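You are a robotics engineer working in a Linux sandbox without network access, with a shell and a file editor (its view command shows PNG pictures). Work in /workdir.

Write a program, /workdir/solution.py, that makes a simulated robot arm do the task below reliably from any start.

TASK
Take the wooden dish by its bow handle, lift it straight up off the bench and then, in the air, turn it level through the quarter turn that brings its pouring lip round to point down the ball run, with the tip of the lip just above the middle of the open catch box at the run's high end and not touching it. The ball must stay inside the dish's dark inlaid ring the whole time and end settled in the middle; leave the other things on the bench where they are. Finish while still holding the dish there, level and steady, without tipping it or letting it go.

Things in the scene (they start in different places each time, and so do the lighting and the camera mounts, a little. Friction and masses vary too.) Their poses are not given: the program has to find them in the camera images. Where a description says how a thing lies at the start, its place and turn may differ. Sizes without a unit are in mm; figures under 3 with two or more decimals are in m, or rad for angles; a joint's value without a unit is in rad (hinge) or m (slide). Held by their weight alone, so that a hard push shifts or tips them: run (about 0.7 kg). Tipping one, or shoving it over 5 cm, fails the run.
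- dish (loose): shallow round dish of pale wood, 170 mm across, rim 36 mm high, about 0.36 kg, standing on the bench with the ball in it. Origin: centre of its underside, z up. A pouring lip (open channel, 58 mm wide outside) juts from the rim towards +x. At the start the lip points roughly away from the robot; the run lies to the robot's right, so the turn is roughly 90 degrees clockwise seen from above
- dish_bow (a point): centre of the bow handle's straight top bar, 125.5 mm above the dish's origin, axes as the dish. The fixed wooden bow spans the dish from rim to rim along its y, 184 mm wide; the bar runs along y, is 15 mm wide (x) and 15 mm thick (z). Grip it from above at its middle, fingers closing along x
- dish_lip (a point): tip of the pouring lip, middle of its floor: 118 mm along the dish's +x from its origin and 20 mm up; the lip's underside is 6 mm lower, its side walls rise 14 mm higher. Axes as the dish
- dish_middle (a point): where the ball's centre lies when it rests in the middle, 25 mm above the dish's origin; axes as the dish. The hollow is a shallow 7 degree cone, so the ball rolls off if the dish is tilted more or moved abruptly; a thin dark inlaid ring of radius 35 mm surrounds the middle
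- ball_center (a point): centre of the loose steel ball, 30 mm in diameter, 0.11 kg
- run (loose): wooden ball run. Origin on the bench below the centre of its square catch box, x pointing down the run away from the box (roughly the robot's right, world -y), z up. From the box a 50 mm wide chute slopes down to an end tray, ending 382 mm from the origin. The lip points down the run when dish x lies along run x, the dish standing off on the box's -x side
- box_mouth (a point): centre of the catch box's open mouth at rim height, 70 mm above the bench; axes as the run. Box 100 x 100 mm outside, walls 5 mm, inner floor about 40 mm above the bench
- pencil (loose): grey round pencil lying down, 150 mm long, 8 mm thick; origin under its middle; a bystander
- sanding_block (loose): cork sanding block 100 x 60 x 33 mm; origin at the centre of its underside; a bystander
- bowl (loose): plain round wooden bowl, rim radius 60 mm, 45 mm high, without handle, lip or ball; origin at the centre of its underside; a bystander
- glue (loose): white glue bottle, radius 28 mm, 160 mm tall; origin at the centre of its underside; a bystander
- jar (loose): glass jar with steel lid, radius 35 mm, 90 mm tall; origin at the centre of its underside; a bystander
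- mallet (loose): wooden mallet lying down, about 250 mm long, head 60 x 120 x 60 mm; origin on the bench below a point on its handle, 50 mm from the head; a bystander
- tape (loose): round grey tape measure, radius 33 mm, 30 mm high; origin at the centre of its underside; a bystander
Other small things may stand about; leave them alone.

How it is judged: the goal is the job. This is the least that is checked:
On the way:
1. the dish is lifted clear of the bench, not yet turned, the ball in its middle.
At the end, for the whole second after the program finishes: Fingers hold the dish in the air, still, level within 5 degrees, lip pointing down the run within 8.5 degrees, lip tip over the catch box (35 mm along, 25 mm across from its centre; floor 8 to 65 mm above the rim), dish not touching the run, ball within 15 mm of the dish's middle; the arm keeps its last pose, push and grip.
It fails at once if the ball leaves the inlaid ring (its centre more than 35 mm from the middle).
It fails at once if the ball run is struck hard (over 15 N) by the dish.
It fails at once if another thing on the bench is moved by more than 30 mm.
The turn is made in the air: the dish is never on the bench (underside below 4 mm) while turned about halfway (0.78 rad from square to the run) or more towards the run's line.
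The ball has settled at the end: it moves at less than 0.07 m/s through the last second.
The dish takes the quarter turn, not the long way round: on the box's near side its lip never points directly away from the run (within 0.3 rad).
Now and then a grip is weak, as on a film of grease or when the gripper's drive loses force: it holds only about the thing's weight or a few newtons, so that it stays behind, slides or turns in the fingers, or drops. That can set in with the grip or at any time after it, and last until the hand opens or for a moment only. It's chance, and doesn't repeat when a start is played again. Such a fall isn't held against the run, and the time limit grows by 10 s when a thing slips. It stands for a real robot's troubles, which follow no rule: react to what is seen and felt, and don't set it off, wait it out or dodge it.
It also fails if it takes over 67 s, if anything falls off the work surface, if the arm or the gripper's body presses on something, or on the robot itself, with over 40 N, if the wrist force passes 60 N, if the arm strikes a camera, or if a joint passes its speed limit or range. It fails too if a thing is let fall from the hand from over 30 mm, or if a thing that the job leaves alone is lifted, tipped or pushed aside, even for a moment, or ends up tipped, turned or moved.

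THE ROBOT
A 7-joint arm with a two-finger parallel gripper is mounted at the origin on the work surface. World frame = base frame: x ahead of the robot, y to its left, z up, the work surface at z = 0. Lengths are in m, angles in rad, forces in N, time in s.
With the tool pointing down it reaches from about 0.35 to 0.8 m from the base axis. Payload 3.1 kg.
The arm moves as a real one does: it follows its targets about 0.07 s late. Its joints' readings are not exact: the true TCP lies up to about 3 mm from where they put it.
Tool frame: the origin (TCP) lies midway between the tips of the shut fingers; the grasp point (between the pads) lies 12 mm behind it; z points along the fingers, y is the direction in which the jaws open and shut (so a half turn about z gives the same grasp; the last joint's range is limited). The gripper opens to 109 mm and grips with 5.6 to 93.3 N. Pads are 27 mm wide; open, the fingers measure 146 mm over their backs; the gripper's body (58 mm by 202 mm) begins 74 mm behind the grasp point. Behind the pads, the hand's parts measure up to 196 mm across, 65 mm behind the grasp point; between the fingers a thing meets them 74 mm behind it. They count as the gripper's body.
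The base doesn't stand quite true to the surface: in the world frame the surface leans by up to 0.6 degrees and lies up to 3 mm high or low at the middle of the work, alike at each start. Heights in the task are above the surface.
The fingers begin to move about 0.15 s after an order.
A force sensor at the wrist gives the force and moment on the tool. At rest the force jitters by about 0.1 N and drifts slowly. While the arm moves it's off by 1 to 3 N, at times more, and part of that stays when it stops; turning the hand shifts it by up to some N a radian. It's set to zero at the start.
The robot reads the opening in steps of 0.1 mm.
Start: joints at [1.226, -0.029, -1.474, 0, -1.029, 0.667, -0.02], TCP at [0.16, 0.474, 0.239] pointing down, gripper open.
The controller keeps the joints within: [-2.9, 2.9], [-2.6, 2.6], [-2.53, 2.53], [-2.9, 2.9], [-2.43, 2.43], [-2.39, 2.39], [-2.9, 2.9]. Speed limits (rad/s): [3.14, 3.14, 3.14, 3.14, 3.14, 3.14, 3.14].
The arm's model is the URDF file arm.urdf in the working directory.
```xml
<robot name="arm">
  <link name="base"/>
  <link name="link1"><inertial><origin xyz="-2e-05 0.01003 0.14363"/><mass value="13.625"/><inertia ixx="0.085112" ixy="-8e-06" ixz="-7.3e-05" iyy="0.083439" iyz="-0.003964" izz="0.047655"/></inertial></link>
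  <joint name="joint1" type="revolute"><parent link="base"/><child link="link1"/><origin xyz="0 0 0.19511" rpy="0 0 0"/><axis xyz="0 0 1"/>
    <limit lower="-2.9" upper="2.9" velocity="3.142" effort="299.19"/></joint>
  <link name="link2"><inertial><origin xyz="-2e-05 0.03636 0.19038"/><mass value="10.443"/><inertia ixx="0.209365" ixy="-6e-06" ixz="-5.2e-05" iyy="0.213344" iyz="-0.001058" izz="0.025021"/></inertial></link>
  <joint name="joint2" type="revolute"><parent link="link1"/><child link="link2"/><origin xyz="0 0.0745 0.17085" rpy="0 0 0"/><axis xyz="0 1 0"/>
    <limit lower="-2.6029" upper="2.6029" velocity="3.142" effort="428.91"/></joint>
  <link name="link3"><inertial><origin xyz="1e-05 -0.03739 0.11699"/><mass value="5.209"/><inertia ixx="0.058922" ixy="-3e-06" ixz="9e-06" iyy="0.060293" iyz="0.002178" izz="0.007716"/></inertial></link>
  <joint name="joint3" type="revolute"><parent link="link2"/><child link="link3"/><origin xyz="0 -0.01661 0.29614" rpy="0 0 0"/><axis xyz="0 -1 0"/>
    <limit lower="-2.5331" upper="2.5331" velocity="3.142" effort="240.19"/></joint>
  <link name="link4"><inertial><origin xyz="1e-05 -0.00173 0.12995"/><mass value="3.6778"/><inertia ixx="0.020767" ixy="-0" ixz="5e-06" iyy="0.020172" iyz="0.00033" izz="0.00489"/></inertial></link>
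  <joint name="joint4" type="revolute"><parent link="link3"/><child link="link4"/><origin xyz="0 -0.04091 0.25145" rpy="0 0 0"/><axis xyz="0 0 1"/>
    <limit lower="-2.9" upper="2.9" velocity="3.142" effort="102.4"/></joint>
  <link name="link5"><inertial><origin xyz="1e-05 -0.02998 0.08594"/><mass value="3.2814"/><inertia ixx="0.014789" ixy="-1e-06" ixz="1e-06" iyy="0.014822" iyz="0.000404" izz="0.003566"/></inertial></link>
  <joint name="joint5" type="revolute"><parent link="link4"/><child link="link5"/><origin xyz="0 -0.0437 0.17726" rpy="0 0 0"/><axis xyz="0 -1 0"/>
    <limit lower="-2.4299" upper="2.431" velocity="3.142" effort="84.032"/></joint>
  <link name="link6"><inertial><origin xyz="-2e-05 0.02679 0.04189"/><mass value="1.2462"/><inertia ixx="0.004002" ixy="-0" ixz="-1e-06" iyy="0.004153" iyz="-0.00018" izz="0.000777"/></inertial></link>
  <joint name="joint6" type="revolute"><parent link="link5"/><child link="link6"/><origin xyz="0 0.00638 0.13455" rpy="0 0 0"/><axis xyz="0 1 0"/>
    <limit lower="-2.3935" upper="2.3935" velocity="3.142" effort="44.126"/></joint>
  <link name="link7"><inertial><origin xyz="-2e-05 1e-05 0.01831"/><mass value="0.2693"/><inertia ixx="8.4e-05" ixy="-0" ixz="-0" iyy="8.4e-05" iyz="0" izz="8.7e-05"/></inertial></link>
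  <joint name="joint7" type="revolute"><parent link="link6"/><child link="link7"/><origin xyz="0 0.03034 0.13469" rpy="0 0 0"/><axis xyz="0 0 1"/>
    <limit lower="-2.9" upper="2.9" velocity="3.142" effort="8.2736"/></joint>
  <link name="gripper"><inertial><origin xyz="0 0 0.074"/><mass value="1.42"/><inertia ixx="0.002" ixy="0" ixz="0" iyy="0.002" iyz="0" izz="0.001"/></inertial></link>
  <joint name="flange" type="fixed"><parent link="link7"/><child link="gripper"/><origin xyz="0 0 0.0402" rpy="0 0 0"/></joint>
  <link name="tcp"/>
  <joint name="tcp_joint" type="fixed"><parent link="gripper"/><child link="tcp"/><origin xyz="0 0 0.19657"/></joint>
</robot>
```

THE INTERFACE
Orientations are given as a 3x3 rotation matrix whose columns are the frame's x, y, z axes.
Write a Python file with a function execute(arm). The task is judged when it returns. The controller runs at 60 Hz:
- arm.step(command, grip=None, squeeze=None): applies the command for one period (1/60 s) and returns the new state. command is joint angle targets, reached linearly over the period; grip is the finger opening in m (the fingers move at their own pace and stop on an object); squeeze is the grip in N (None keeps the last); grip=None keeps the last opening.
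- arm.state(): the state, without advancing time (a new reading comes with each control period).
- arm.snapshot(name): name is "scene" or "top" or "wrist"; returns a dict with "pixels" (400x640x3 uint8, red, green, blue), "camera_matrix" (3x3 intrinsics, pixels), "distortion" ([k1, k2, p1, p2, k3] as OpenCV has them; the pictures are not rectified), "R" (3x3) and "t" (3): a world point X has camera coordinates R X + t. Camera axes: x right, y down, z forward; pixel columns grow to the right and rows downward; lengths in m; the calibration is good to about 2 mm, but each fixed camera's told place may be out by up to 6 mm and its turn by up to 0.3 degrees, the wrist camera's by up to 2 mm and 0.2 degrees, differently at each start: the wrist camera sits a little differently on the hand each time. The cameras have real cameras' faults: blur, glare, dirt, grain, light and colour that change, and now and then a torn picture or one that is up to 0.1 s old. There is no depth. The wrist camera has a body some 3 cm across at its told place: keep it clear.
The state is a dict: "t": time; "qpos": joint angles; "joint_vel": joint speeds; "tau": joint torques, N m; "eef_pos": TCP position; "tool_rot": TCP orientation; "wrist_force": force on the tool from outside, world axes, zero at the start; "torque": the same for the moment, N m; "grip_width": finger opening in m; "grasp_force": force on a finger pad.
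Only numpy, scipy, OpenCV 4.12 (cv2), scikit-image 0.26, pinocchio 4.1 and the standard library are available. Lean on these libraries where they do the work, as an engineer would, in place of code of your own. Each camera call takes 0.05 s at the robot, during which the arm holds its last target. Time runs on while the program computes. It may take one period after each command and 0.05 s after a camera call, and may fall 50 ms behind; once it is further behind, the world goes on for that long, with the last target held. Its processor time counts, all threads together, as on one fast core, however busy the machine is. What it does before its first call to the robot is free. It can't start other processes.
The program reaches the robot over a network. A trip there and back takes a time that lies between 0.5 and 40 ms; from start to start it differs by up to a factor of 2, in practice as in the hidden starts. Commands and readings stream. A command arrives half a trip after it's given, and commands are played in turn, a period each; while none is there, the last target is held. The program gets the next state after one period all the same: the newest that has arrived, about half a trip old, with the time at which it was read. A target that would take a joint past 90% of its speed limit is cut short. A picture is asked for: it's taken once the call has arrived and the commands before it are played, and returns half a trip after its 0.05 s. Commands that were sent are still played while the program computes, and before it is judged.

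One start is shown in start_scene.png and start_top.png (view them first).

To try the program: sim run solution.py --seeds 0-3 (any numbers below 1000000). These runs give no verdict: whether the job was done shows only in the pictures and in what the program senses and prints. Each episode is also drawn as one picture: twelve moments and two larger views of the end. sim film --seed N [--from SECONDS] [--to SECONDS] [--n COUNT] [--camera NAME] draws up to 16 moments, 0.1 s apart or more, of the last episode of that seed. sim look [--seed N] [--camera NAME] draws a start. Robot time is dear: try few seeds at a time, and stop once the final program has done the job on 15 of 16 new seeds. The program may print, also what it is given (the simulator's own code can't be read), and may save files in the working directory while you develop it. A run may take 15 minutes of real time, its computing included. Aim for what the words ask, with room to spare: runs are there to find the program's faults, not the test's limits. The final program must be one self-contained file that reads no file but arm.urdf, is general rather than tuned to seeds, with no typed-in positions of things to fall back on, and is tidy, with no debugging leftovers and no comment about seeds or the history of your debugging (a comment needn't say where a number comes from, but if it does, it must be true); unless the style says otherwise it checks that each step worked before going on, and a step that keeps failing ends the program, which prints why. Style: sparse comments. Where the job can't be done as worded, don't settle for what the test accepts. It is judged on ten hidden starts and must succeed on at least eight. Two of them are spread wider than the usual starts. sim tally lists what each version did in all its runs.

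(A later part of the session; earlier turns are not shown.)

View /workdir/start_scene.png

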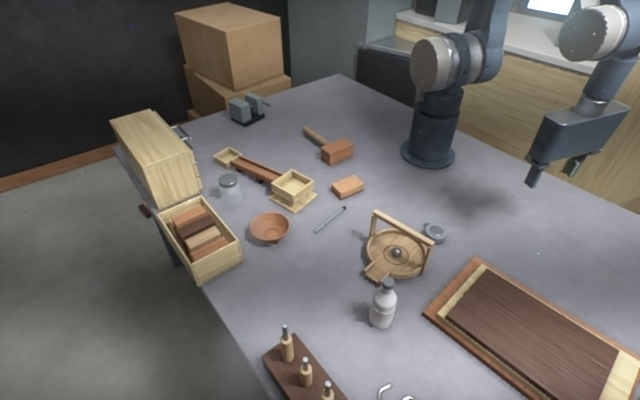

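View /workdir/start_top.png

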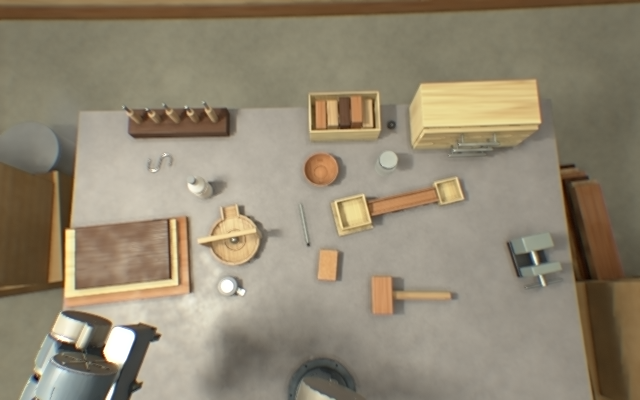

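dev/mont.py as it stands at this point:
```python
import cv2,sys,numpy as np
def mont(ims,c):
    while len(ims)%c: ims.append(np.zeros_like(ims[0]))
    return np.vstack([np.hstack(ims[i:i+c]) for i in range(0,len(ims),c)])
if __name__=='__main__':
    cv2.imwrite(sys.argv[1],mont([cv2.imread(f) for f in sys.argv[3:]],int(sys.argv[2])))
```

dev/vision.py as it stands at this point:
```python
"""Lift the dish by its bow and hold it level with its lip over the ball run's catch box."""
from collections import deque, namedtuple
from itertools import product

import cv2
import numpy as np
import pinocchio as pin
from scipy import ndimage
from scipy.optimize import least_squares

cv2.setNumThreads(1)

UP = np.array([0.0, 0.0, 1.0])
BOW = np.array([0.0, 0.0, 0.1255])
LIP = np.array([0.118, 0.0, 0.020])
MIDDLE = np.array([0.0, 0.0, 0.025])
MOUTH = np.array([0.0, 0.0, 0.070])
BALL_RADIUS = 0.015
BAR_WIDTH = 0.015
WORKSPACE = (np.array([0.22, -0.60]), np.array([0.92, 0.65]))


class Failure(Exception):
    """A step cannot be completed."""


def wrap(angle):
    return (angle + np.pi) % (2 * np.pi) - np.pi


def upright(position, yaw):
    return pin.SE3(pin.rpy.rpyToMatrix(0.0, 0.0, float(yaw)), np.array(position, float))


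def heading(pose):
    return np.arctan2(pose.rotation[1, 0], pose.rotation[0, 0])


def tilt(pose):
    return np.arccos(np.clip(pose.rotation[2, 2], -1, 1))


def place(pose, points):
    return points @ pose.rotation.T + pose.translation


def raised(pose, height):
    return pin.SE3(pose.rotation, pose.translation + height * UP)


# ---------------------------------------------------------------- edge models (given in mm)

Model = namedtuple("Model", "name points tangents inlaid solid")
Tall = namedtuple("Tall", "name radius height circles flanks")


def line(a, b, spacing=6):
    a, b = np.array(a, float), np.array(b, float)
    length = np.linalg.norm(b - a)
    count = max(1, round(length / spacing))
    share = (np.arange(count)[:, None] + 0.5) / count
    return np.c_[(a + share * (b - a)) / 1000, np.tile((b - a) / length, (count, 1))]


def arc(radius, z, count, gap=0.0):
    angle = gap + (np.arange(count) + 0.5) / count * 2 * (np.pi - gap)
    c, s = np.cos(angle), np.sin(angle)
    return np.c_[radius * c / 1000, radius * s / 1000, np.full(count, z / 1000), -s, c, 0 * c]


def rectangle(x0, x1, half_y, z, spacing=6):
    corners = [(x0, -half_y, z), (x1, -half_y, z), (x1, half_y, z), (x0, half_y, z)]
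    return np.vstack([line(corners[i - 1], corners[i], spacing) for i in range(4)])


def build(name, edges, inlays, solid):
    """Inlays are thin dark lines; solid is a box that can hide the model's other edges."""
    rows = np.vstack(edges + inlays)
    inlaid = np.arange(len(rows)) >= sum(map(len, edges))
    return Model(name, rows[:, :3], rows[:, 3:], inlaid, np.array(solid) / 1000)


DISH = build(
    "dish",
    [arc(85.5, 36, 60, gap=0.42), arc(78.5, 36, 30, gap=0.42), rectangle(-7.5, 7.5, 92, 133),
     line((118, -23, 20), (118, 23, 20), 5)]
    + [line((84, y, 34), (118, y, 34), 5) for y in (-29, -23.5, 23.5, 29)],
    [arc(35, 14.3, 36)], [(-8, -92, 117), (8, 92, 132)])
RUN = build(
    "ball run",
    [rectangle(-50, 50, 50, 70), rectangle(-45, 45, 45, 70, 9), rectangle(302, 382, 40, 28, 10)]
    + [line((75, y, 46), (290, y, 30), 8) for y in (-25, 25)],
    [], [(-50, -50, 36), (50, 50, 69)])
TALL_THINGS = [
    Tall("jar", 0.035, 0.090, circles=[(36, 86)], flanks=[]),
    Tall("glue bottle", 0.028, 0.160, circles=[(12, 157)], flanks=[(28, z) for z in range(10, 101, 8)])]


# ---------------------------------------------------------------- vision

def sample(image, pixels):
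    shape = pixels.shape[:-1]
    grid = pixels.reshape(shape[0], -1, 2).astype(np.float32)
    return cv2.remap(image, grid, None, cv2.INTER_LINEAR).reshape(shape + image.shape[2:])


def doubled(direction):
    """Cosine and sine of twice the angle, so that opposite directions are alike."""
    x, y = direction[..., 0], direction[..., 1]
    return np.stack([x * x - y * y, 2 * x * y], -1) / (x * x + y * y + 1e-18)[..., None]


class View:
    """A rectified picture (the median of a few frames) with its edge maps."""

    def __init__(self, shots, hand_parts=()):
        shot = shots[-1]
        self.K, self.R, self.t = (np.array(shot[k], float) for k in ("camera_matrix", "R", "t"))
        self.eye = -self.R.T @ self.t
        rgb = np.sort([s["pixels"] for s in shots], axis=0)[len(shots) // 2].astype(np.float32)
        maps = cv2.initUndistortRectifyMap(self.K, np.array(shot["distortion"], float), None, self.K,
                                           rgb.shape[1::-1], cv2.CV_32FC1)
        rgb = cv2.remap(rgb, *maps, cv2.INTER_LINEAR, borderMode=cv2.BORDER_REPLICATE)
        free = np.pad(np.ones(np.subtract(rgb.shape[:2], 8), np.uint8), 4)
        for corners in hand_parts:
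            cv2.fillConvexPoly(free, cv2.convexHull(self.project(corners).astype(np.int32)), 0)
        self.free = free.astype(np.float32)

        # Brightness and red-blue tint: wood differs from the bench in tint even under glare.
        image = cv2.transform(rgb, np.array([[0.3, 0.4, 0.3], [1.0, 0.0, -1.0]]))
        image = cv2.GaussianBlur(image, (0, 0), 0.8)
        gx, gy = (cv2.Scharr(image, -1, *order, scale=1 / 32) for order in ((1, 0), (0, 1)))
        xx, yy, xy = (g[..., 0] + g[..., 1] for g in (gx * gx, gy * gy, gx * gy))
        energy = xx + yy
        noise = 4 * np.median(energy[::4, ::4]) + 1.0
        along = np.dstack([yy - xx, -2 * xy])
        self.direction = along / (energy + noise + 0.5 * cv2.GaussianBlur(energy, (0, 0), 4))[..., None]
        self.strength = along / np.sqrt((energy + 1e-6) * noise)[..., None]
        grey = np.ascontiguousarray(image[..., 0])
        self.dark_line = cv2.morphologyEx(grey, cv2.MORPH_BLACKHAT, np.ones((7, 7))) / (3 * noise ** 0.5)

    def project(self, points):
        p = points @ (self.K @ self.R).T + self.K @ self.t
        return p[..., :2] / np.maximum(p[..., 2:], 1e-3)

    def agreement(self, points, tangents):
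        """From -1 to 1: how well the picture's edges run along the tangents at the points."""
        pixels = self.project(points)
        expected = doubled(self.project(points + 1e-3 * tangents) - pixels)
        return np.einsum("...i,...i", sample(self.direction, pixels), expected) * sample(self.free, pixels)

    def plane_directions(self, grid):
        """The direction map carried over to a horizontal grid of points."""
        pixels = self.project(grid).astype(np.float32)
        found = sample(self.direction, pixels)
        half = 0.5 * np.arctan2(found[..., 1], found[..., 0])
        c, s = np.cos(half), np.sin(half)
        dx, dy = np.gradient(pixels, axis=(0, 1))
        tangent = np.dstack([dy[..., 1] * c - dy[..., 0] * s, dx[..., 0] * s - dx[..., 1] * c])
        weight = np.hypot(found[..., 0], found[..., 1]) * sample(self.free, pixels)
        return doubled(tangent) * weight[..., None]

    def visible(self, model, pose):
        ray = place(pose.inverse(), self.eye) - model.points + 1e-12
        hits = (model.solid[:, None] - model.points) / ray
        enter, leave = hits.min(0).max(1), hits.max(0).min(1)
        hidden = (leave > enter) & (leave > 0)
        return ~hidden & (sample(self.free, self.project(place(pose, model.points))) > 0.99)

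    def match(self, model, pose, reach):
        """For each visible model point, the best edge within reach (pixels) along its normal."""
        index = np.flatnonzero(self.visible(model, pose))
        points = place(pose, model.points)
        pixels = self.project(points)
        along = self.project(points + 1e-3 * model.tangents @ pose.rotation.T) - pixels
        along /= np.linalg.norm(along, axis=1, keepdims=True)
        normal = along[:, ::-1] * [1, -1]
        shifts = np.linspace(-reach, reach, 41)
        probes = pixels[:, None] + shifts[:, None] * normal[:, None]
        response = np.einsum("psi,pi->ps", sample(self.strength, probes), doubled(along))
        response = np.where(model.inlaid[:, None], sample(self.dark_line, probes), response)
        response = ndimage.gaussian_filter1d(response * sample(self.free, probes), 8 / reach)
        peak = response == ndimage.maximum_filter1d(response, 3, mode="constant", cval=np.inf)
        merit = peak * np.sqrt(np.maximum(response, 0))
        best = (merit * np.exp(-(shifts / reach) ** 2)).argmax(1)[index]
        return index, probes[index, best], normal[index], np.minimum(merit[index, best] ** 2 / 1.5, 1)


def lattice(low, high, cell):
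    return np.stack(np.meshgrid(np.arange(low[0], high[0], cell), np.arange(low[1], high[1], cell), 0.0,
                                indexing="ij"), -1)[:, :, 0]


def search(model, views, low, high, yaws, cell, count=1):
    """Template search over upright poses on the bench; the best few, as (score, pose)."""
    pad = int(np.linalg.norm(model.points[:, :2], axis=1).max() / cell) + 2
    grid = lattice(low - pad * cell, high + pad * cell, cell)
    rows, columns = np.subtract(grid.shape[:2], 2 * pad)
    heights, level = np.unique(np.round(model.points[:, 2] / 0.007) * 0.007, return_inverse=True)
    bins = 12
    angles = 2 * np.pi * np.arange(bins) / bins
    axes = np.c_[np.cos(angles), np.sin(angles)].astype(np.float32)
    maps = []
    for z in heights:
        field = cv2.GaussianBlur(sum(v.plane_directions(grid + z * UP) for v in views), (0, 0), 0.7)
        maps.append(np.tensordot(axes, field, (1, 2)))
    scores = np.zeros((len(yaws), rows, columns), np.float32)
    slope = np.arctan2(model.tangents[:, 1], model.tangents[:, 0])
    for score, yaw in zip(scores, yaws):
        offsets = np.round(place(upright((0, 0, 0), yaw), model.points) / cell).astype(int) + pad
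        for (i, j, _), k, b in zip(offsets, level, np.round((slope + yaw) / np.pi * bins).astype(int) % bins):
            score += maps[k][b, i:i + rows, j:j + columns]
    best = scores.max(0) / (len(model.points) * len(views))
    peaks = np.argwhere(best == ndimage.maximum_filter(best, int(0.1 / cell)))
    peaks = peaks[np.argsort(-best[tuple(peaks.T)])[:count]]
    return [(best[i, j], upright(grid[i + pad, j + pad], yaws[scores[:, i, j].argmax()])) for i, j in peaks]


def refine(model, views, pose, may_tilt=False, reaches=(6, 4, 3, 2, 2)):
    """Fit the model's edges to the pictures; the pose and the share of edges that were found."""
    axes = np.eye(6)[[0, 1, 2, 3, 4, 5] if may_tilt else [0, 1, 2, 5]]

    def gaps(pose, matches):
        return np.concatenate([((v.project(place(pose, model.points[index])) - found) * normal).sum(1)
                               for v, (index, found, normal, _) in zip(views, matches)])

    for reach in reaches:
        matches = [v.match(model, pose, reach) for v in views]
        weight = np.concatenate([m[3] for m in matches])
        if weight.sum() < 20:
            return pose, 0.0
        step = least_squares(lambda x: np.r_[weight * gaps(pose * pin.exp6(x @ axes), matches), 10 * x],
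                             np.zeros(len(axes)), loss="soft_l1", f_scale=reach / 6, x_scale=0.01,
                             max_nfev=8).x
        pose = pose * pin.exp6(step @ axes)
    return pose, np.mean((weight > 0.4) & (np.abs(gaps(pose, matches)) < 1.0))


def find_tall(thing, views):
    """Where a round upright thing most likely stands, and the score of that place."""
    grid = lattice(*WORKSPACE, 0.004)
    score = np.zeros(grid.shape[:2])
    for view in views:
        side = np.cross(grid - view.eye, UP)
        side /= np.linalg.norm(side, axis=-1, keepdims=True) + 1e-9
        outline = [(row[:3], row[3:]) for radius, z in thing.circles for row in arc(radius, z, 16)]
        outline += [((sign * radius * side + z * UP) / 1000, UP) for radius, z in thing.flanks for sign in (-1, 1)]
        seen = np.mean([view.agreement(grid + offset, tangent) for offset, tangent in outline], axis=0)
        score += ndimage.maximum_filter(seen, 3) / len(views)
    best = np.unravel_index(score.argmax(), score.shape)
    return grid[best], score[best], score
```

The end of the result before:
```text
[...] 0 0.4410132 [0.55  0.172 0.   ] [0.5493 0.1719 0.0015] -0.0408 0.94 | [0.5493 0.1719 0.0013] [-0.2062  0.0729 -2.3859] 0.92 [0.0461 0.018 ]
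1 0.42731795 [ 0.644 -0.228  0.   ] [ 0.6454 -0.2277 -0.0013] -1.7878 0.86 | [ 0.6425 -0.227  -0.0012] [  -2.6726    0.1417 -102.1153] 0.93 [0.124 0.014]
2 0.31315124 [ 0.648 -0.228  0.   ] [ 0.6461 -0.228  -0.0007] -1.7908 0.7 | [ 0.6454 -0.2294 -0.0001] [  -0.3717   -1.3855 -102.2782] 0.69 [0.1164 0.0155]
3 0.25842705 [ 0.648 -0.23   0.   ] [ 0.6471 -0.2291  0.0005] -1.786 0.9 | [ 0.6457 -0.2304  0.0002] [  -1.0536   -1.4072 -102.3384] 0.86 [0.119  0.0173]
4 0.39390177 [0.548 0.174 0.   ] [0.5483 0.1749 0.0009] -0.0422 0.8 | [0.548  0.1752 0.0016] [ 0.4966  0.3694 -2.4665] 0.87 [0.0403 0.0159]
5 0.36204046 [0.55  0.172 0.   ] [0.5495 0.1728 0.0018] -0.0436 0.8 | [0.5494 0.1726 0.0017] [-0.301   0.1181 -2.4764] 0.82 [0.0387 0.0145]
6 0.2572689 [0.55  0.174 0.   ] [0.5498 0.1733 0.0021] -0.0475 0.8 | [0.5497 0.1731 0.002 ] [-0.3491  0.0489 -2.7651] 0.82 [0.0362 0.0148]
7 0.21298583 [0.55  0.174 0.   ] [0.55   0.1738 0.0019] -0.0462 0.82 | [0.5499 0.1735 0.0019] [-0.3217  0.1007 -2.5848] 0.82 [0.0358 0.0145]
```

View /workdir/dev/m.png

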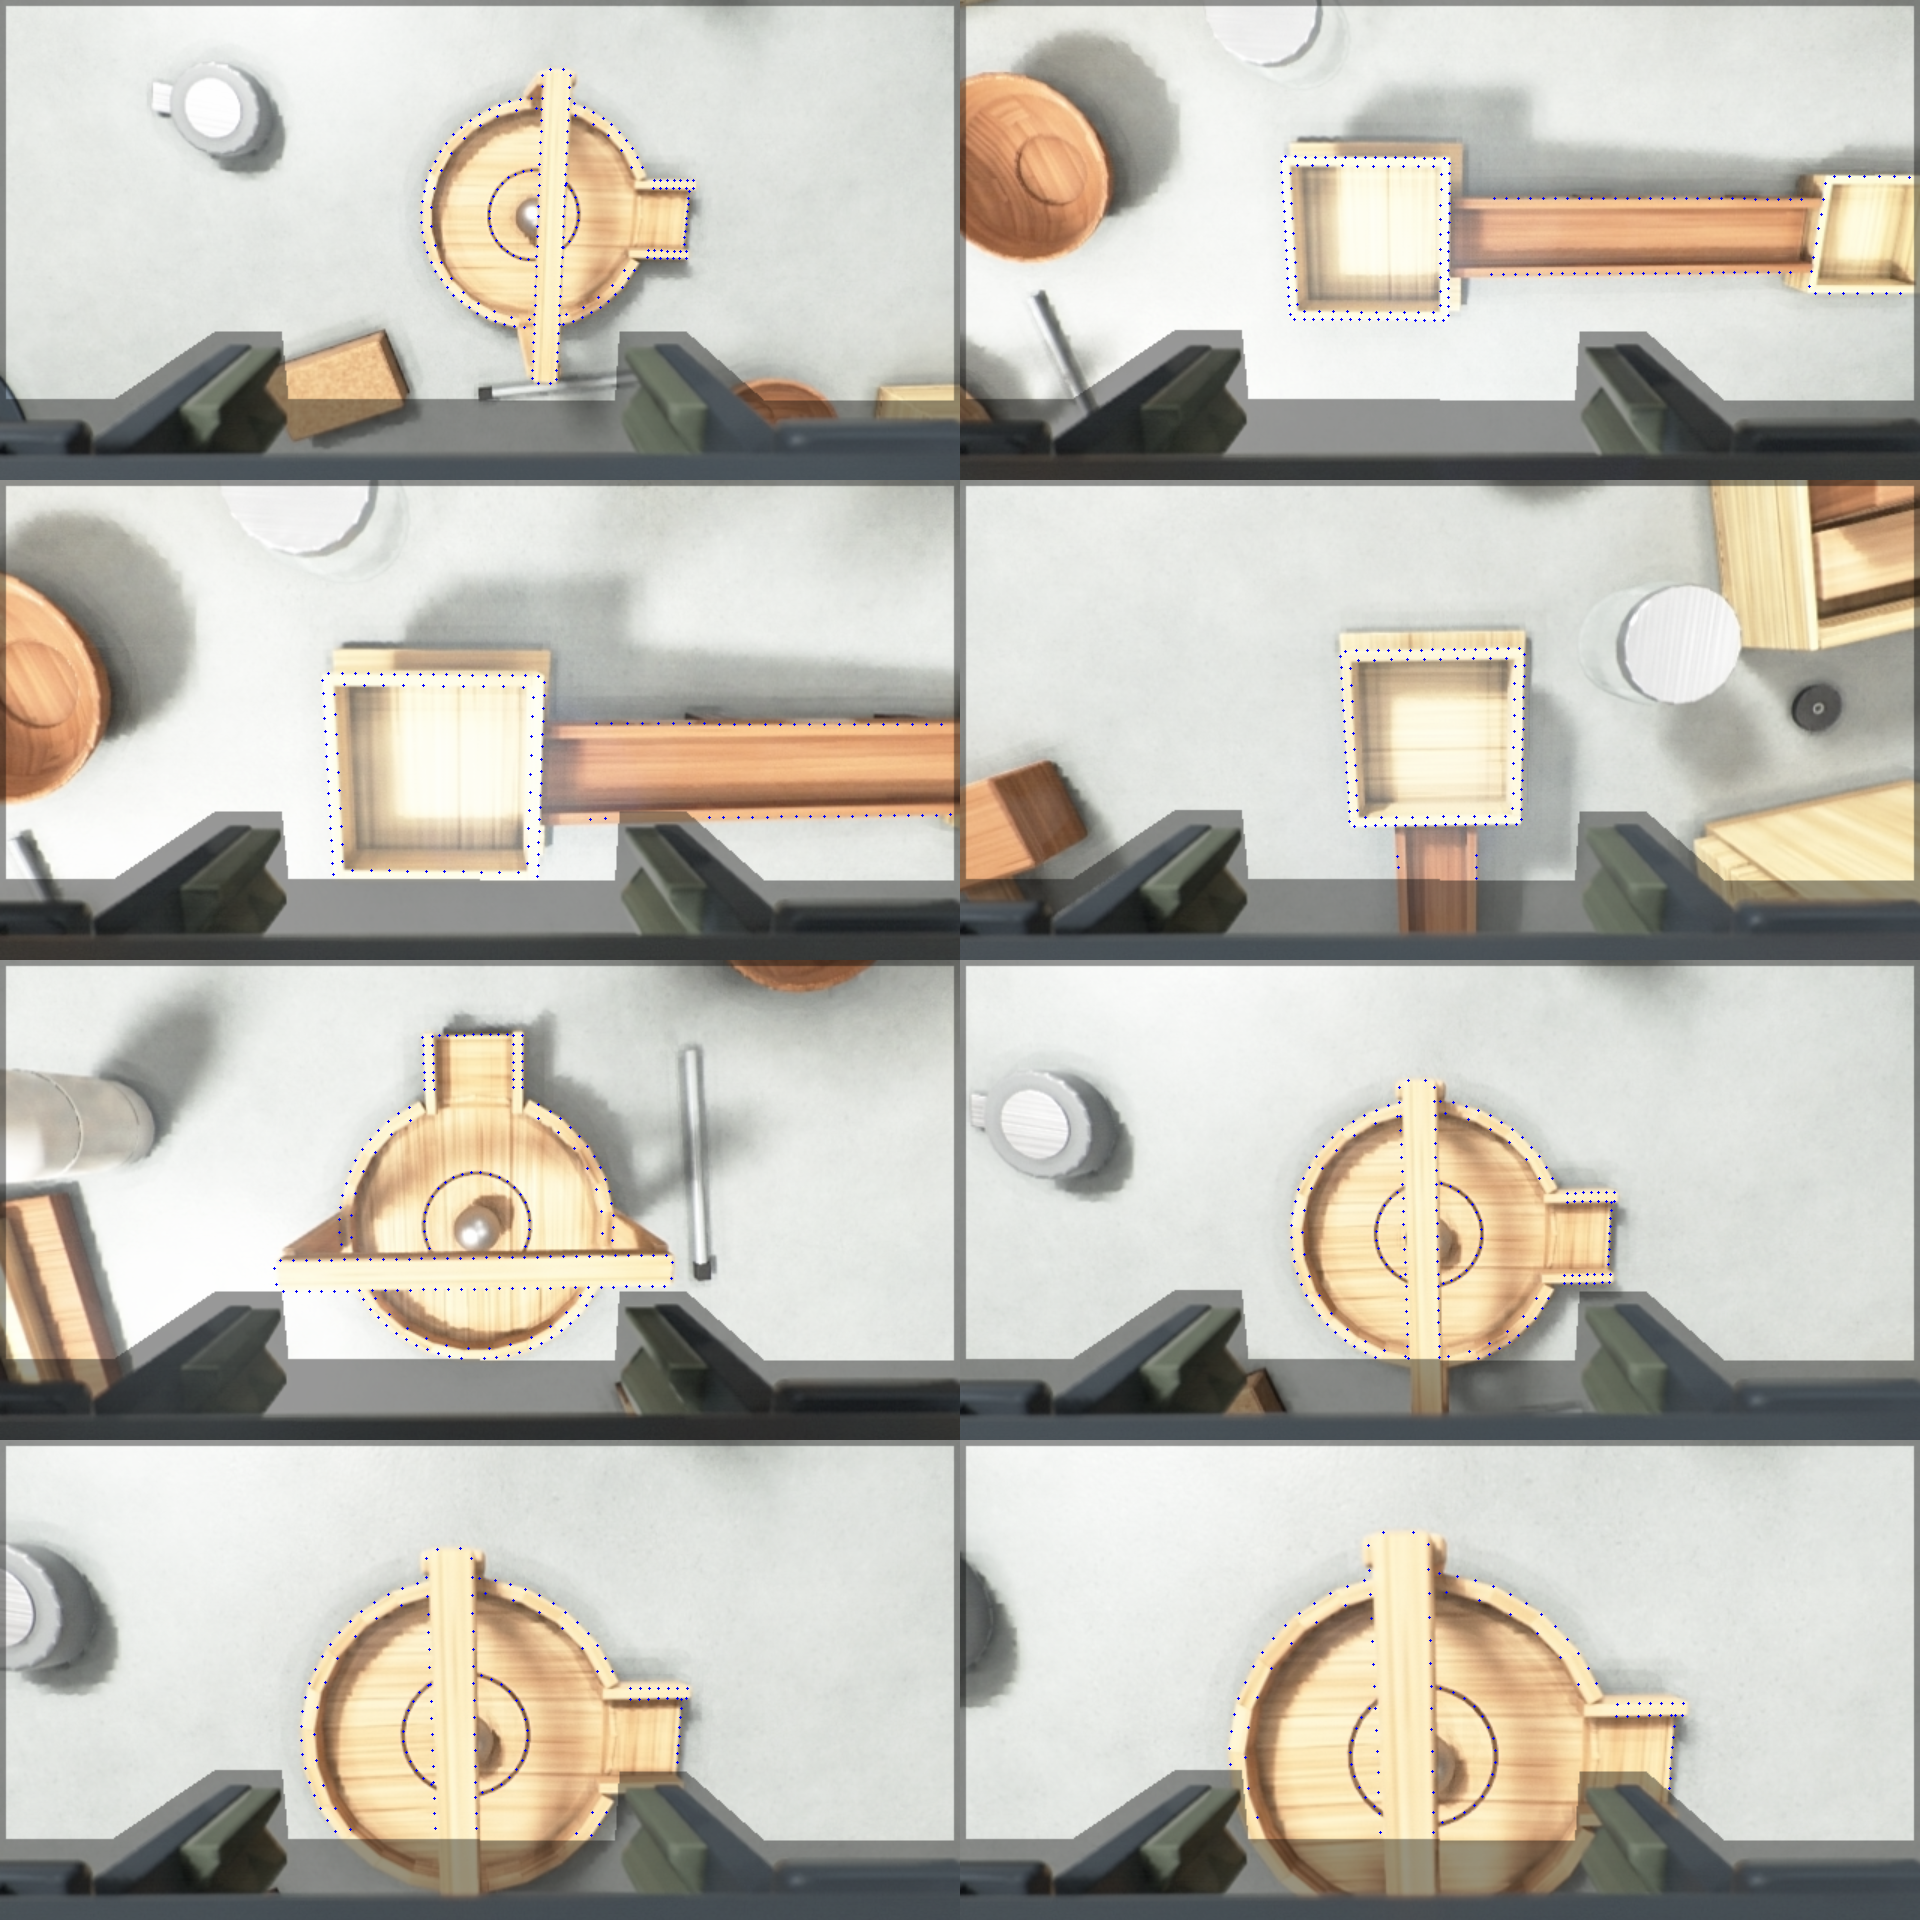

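```bash
cd /workdir; python3 - <<'E'
s=open('dev/vision.py').read()
s=s.replace('(75, y, 46), (290, y, 30)','(75, y, 52), (290, y, 33)').replace('circles=[(36, 86)]','circles=[(34, 88)]')
s=s[:s.index('def find_tall')]+'''def find_tall(thing, views):
    """All the places where a round upright thing may well stand."""
    grid = lattice(*WORKSPACE, 0.004)
    score = np.zeros(grid.shape[:2])
    for view in views:
        side = np.cross(grid - view.eye, UP)
        side /= np.linalg.norm(side, axis=-1, keepdims=True) + 1e-9
        outline = [(row[:3], row[3:]) for radius, z in thing.circles for row in arc(radius, z, 16)]
        outline += [((sign * radius * side + z * UP) / 1000, UP)
                    for radius, z in thing.flanks for sign in (-1, 1)]
        seen = np.array([view.agreement(grid + offset, tangent) for offset, tangent in outline])
        score += ndimage.maximum_filter(seen.mean(0) - 0.5 * seen.std(0), 3)
    return grid[(score == ndimage.maximum_filter(score, 21)) & (score >= 0.75 * score.max())]


def find_ball(view, dish):
    """The ball's offset from the dish's middle: it is the grey spot on the wood."""
    cell = 0.001
    grid = lattice((-0.06, -0.06), (0.0605, 0.0605), cell)
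    tint = sample(view.tint, view.project(place(dish, grid + MIDDLE)))
    spot = ndimage.gaussian_laplace(tint, BALL_RADIUS / cell / np.sqrt(2))
    spot[np.linalg.norm(grid, axis=-1) > 0.045] = -np.inf
    return grid[np.unravel_index(spot.argmax(), spot.shape)]


# ---------------------------------------------------------------- motion

RATE = 60
OPEN = 0.109
Pace = namedtuple("Pace", "speed acceleration spin")
BRISK = Pace(0.55, 1.5, 1.6)
CAREFUL = Pace(0.15, 0.5, 1.0)
GENTLE = Pace(0.25, 0.25, 1.0)  # the ball would start to roll at g tan(7 degrees) = 1.2 m/s^2
CREEP = Pace(0.04, 0.15, 0.1)


class Robot:
    def __init__(self, arm):
        self.model = pin.buildModelFromUrdf("arm.urdf")
        self.data = self.model.createData()
        self.tcp = self.model.getFrameId("tcp")
        self.arm = arm
        self.state = arm.state()
        self.q = np.array(self.state["qpos"], float)
        self.target = self.pose()
        self.forces = deque([self.state["wrist_force"]], maxlen=5)

    def pose(self):
        return pin.SE3(np.array(self.state["tool_rot"], float), np.array(self.state["eef_pos"], float))

    def force(self):
        return np.mean(self.forces, axis=0)

    def step(self, **hand):
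        self.state = self.arm.step(self.q, **hand)
        self.forces.append(self.state["wrist_force"])

    def hold(self, seconds, stop=lambda: False, **hand):
        for _ in range(round(seconds * RATE)):
            self.step(**hand)
            if stop():
                return False
        return True

    def solve(self, target, q, iterations=3):
        for _ in range(iterations):
            jacobian = pin.computeFrameJacobian(self.model, self.data, q, self.tcp, pin.LOCAL_WORLD_ALIGNED)
            pin.framesForwardKinematics(self.model, self.data, q)
            now = self.data.oMf[self.tcp]
            error = np.r_[target.translation - now.translation, pin.log3(target.rotation @ now.rotation.T)]
            q = q + jacobian.T @ np.linalg.solve(jacobian @ jacobian.T + 1e-5 * np.eye(6), error)
        if np.linalg.norm(error) > 1e-3 or np.any(np.abs(q) > self.model.upperPositionLimit - 0.05):
            raise Failure(f"the arm cannot reach {target.translation.round(3)}")
        return q

    def move(self, goal, pace, stop=lambda: False):
        """A straight minimum-jerk move. Brakes smoothly and returns False if stop() comes true."""
        start = self.target
        shift = goal.translation - start.translation
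        turn = pin.log3(goal.rotation @ start.rotation.T)
        distance, angle = np.linalg.norm(shift), np.linalg.norm(turn)
        duration = max(0.3, 1.875 * distance / pace.speed, np.sqrt(5.78 * distance / pace.acceleration),
                       1.875 * angle / pace.spin, np.sqrt(angle / pace.spin))
        phase, rate, stopping = 0.0, 1.0, False
        while phase < 1 and rate > 0:
            phase = min(1.0, phase + rate / (duration * RATE))
            share = phase ** 3 * (10 - 15 * phase + 6 * phase ** 2)
            target = pin.SE3(pin.exp3(share * turn) @ start.rotation, start.translation + share * shift)
            self.q, self.target = self.solve(target, self.q), target
            self.step()
            stopping = stopping or stop()
            if stopping:
                speed = 30 * (phase * (1 - phase)) ** 2 * (distance + 0.1 * angle) / duration
                rate -= 2 * pace.acceleration / (RATE * speed + 1e-9)
        return not stopping

    def hand_parts(self):
        """Corners of boxes around the parts of the hand that the wrist camera sees."""
        half = self.state["grip_width"] / 2
        boxes = [((-0.027, 0.1), (-0.2, 0.2), (-0.086, -0.082))]
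        boxes += [((-0.016, 0.016), (sign * (half - 0.001), sign * (half + 0.02)), (-0.08, 0.002))
                  for sign in (-1, 1)]
        return [place(self.pose(), np.array(list(product(*box)))) for box in boxes]

    def look(self, camera, frames=3):
        shots = [self.arm.snapshot(camera) for _ in range(frames)]
        return View(shots, self.hand_parts() if camera == "wrist" else ())


# ---------------------------------------------------------------- the job

HAND_DOWN = np.array([[0.0, -1, 0], [-1, 0, 0], [0, 0, -1]])  # jaws along the object's x
GRASP = pin.SE3(HAND_DOWN, BOW - 0.020 * UP)
SQUEEZE = 70.0
WEIGHT = 4.6
GOOD_FIT = 0.5
VIEW_HEIGHT = 0.24
CARRY_HEIGHT = 0.103
FINAL_HEIGHT = MOUTH[2] + 0.014
DISH_REACH = 0.122
ATTEMPTS = 4


class Slip(Exception):
    """The dish is not firmly held."""


def locate(robot, model, candidates, aim):
    """Confirm one of the fixed cameras' candidates with the wrist camera and measure its pose."""
    for _, rough in candidates:
        for sidestep in (0.0, -0.03):
            over = rough * pin.SE3(HAND_DOWN, np.array([aim + sidestep, 0.0, VIEW_HEIGHT]))
            robot.move(over, BRISK)
            robot.hold(0.3)
            view = robot.look("wrist")
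            centre = rough.translation[:2]
            yaws = heading(rough) + np.radians(np.arange(-12, 13))
            _, pose = search(model, [view], centre - 0.03, centre + 0.03, yaws, 0.002)[0]
            pose, fit = refine(model, [view], pose)
            if fit > GOOD_FIT and abs(pose.translation[2]) < 0.012:
                return pose
    raise Failure(f"cannot find the {model.name} standing on the bench")


def clear_height(lowest, start, end, obstacles):
    """The height at which the dish passes over everything between two places."""
    path = np.linspace(start.translation[:2], end.translation[:2], 50)
    for thing, position in obstacles:
        if np.linalg.norm(path - position[:2], axis=1).min() < DISH_REACH + thing.radius + 0.008:
            lowest = max(lowest, thing.height + 0.013)
    return lowest


class Carry:
    """One try at gripping the dish and bringing it to its goal."""

    def __init__(self, robot, dish, goal, height):
        self.robot, self.start, self.goal = robot, dish, goal
        self.above_start = raised(dish, height - dish.translation[2])
        self.above_goal = raised(goal, height - goal.translation[2])
        self.grasp = GRASP
        self.unloaded = robot.force()[2]

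    def load(self):
        return self.unloaded - self.robot.force()[2]

    def pinched(self):
        return abs(self.robot.state["grip_width"] - BAR_WIDTH) < 0.006

    def loose(self):
        return not self.pinched()

    def take(self):
        robot = self.robot
        robot.step(grip=0.06, squeeze=SQUEEZE)
        free = robot.force()
        if not robot.move(self.start * GRASP, CAREFUL, lambda: np.linalg.norm(robot.force() - free) > 10):
            raise Slip("the hand met something on its way to the bow")
        robot.hold(0.15)
        self.unloaded = robot.force()[2]
        for opening in np.r_[np.linspace(0.06, 0.028, 15), np.linspace(0.028, 0.01, 30)]:
            robot.step(grip=opening)
        robot.hold(0.45, grip=0.0)
        if self.loose():
            raise Slip("the fingers have no firm hold of the bow")

    def bring(self, dish, pace):
        if not self.robot.move(dish * self.grasp, pace, self.loose):
            raise Slip("the grip gave way")

    def observe(self):
        robot = self.robot
        robot.hold(0.25)
        view = robot.look("wrist")
        dish, fit = refine(DISH, [view], robot.pose() * self.grasp.inverse(), True, (10, 6, 4, 3, 2, 2))
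        return dish

    def run(self):
        self.take()
        self.bring(self.above_start, CAREFUL)
        self.observe()
        self.bring(self.above_goal, GENTLE)
        self.observe()
        self.bring(self.goal, CREEP)
        dish = self.observe()
        view = self.robot.look("scene")
        print(find_ball(view, refine(DISH, [view], dish)[0]))
        self.robot.look("top")


def do_job(robot):
    views = [robot.look("top"), robot.look("scene")]
    runs = search(RUN, views, *WORKSPACE, np.radians(np.arange(-150, -29, 2)), 0.004, 2)
    dishes = search(DISH, views, *WORKSPACE, np.radians(np.arange(-120, 91, 5)), 0.004, 2)
    obstacles = [(thing, position) for thing in TALL_THINGS for position in find_tall(thing, views)]
    run = locate(robot, RUN, runs, aim=0.05)
    below = run * upright((-LIP[0], 0, 0), 0)
    goal = raised(below, clear_height(FINAL_HEIGHT, below, below, obstacles))
    dish = locate(robot, DISH, dishes, aim=0.0)
    bench = max(dish.translation[2], run.translation[2])
    Carry(robot, dish, goal, bench + clear_height(CARRY_HEIGHT, dish, goal, obstacles)).run()


def execute(arm):
    robot = Robot(arm)
    try:
        do_job(robot)
    except Failure as reason:
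        print("Stopped:", reason)
'''
s=s.replace('''        self.dark_line =''','''        self.tint = image[..., 1] / (grey + 10)
        self.dark_line =''')
open('solution.py','w').write(s)
E
cat > dev/tail.py <<'E'

import pickle as _pk, time as _tm
np.set_printoptions(precision=4,suppress=True,linewidth=200)
_L={'steps':[],'shots':[],'fits':[]}
class _A:
    def __init__(s,a): s.a=a
    def state(s): return s.a.state()
    def step(s,q,**k):
        r=s.a.step(q,**k);_L['steps'].append(r);return r
    def snapshot(s,n):
        r=s.a.snapshot(n);_L['shots'].append((n,_L['steps'][-1] if _L['steps'] else None,r));return r
_ref=refine
def refine(model,views,pose,*a,**k):
    p,q=_ref(model,views,pose,*a,**k)
    s=_L['steps'][-1]
    _L['fits'].append((model.name,len(_L['shots']),pose.homogeneous,p.homogeneous,q))
    print('  t %.1f %s %s rpy %s fit %.2f d %s'%(s['t'],model.name,p.translation,np.degrees(pin.rpy.matrixToRpy(p.rotation)).round(1),q,((p.translation-pose.translation)*1e3).round(1)),'F',s['wrist_force'].round(1),'g %.1f %.1f'%(s['grip_width']*1e3,s['grasp_force']))
    return p,q
_ex=execute
def execute(arm):
    try: _ex(_A(arm))
    finally:
        f='/workdir/data/s_%d_%d.pkl'%(_tm.time()*1e3,_L['shots'][0][2]['pixels'].sum());_pk.dump(_L,open(f,'wb'));print(f)
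E
cat > dev/run.sh <<'E'
cd /workdir; cat solution.py dev/tail.py $2 > dev/logged.py
sim run dev/logged.py --seeds $1 > dev/o.txt
awk '/^seed [0-9]*:/{s=$2+0} /data\/s_/{printf "mv %s data/run%d.pkl\n",$1,s}' dev/o.txt | sh; grep -v -e data/s_ -e printed: dev/o.txt
E
sh dev/run.sh 0-2
```

```text
seed 0: ran (18.53 s, 1.13 s of it while the program computed)
  peaks (forces smoothed over 0.04 s; joint_speed as a share of its limit): {'wrist_N': 6.26, 'joint_speed': 0.43}
      t 4.7 ball run [ 0.6453 -0.2278 -0.0011] rpy [   0.     0.  -102.4] fit 0.88 d [-0.7  0.2 -1.1] F [ 0.5 -0.7  0.1] g 109.3 0.0
      t 7.3 dish [0.5494 0.1726 0.0018] rpy [ 0.   0.  -2.4] fit 0.81 d [-0.6  0.6  1.8] F [-0.2  0.1 -0.2] g 109.3 0.0
      t 12.1 dish [0.5483 0.1736 0.1044] rpy [-0.3  0.7 -2.4] fit 0.77 d [-0.7  1.   0. ] F [ 0.1  0.  -4.5] g 14.4 70.0
      t 15.8 dish [ 0.6717 -0.1119  0.1045] rpy [  -0.2    0.6 -102.5] fit 0.81 d [ 1.2  0.2 -0.2] F [ 0.5 -0.6 -4.6] g 14.4 70.0
      t 16.6 dish [ 0.6716 -0.112   0.1013] rpy [  -0.2    0.6 -102.5] fit 0.82 d [ 0.8  0.5 -0.6] F [ 0.8 -0.5 -4.3] g 14.4 70.0
      t 16.6 dish [ 0.6631 -0.1348  0.0856] rpy [  -0.2    0.6 -101.8] fit 0.53 d [ -8.5 -22.8 -15.7] F [ 0.8 -0.5 -4.3] g 14.4 70.0
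    [ 0.001 -0.006  0.   ]
seed 1: ran (18.19 s, 1.12 s of it while the program computed)
  peaks (forces smoothed over 0.04 s; joint_speed as a share of its limit): {'wrist_N': 5.63, 'joint_speed': 0.42}
      t 4.5 ball run [ 0.6319 -0.1615 -0.0014] rpy [  0.    0.  -78.8] fit 0.93 d [-0.1  0.5 -1.4] F [-0.4 -0.1  0. ] g 109.3 0.0
      t 7.1 dish [0.42   0.2661 0.0028] rpy [ 0.  -0.  17.7] fit 0.81 d [0.  0.1 2.8] F [0.4 0.4 0. ] g 109.3 0.0
      t 11.9 dish [0.4172 0.2663 0.106 ] rpy [-0.2  0.7 17.8] fit 0.82 d [-2.4  0.5  0.6] F [ 0.3  0.4 -4. ] g 14.4 70.0
      t 15.5 dish [ 0.61   -0.0433  0.1062] rpy [  0.7   0.5 -78.8] fit 0.92 d [1.1 2.2 0.3] F [-0.5  0.  -4.2] g 14.4 70.0
      t 16.3 dish [ 0.61   -0.0434  0.1016] rpy [  0.6   0.5 -78.8] fit 0.90 d [1.  2.4 0.3] F [-0.4  0.  -4. ] g 14.4 70.0
      t 16.3 dish [ 0.6159 -0.0407  0.0995] rpy [  0.5   0.5 -79.6] fit 0.46 d [ 5.9  2.7 -2.1] F [-0.4  0.  -4. ] g 14.4 70.0
    [ 0.003 -0.006  0.   ]
seed 2: ran (16.77 s, 1.27 s of it while the program computed)
  peaks (forces smoothed over 0.04 s; joint_speed as a share of its limit): {'wrist_N': 6.26, 'joint_speed': 0.53}
      t 4.2 ball run [ 0.4299 -0.1125  0.0012] rpy [   0.     0.  -100.7] fit 0.94 d [-0.1 -0.5  1.2] F [-0.3 -0.3  0.3] g 109.3 0.0
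      t 6.1 dish [0.5591 0.1711 0.0005] rpy [  0.    0.  -35.9] fit 0.81 d [-0.9 -0.9  0.5] F [0.1 0.  0.1] g 109.3 0.0
      t 10.9 dish [0.5588 0.1715 0.1041] rpy [ -0.4   0.5 -35.9] fit 0.89 d [0.1 0.7 0.4] F [ 0.4 -0.3 -4.5] g 14.4 70.0
      t 13.5 dish [0.4528 0.0037 0.1053] rpy [  -0.2    0.4 -100.6] fit 0.90 d [0.9 0.  0.9] F [-0.4 -0.1 -4.5] g 14.4 70.0
      t 14.9 dish [0.4526 0.0035 0.0859] rpy [  -0.3    0.3 -100.7] fit 0.89 d [0.9 0.1 0.8] F [-0.4 -0.1 -4.8] g 14.4 70.0
      t 14.9 dish [ 0.4278 -0.0156  0.0585] rpy [  -0.3    0.3 -105.8] fit 0.54 d [-24.7 -19.1 -27.4] F [-0.4 -0.1 -4.8] g 14.4 70.0
    [ 0.002 -0.004  0.   ]
seed 0 drawn, picture: /workdir/pics/film_25_0.png
seed 1 drawn, picture: /workdir/pics/film_25_1.png
seed 2 drawn, picture: /workdir/pics/film_25_2.png
3 run
```

View /workdir/pics/film_25_2.png

```bash
cd /workdir; cat > dev/end.py <<'E'
import pickle,cv2,sys;sys.path.append('dev');from mont import *
ims=[]
for s in sys.argv[1:]:
    L=pickle.load(open(f'data/run{s}.pkl','rb'))
    for n in('wrist','scene'):
        _,st,c=[x for x in L['shots'] if x[0]==n][-1];im=c['pixels'][...,::-1].copy()
        if n=='scene':
            p=c['camera_matrix']@(c['R']@(L['steps'][-1]['eef_pos']-[0,0.04,.1])+c['t']);p=p[:2]/p[2]
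            im=cv2.resize(cv2.getRectSubPix(im,(200,130),tuple(p)),None,fx=4,fy=4,interpolation=2)
        else: im=cv2.resize(im[50:310,110:510],None,fx=2,fy=2,interpolation=2)
        ims.append(im)
cv2.imwrite('dev/m.png',mont(ims,2))
E
python3 dev/end.py 0 1 2
```

View /workdir/dev/m.png

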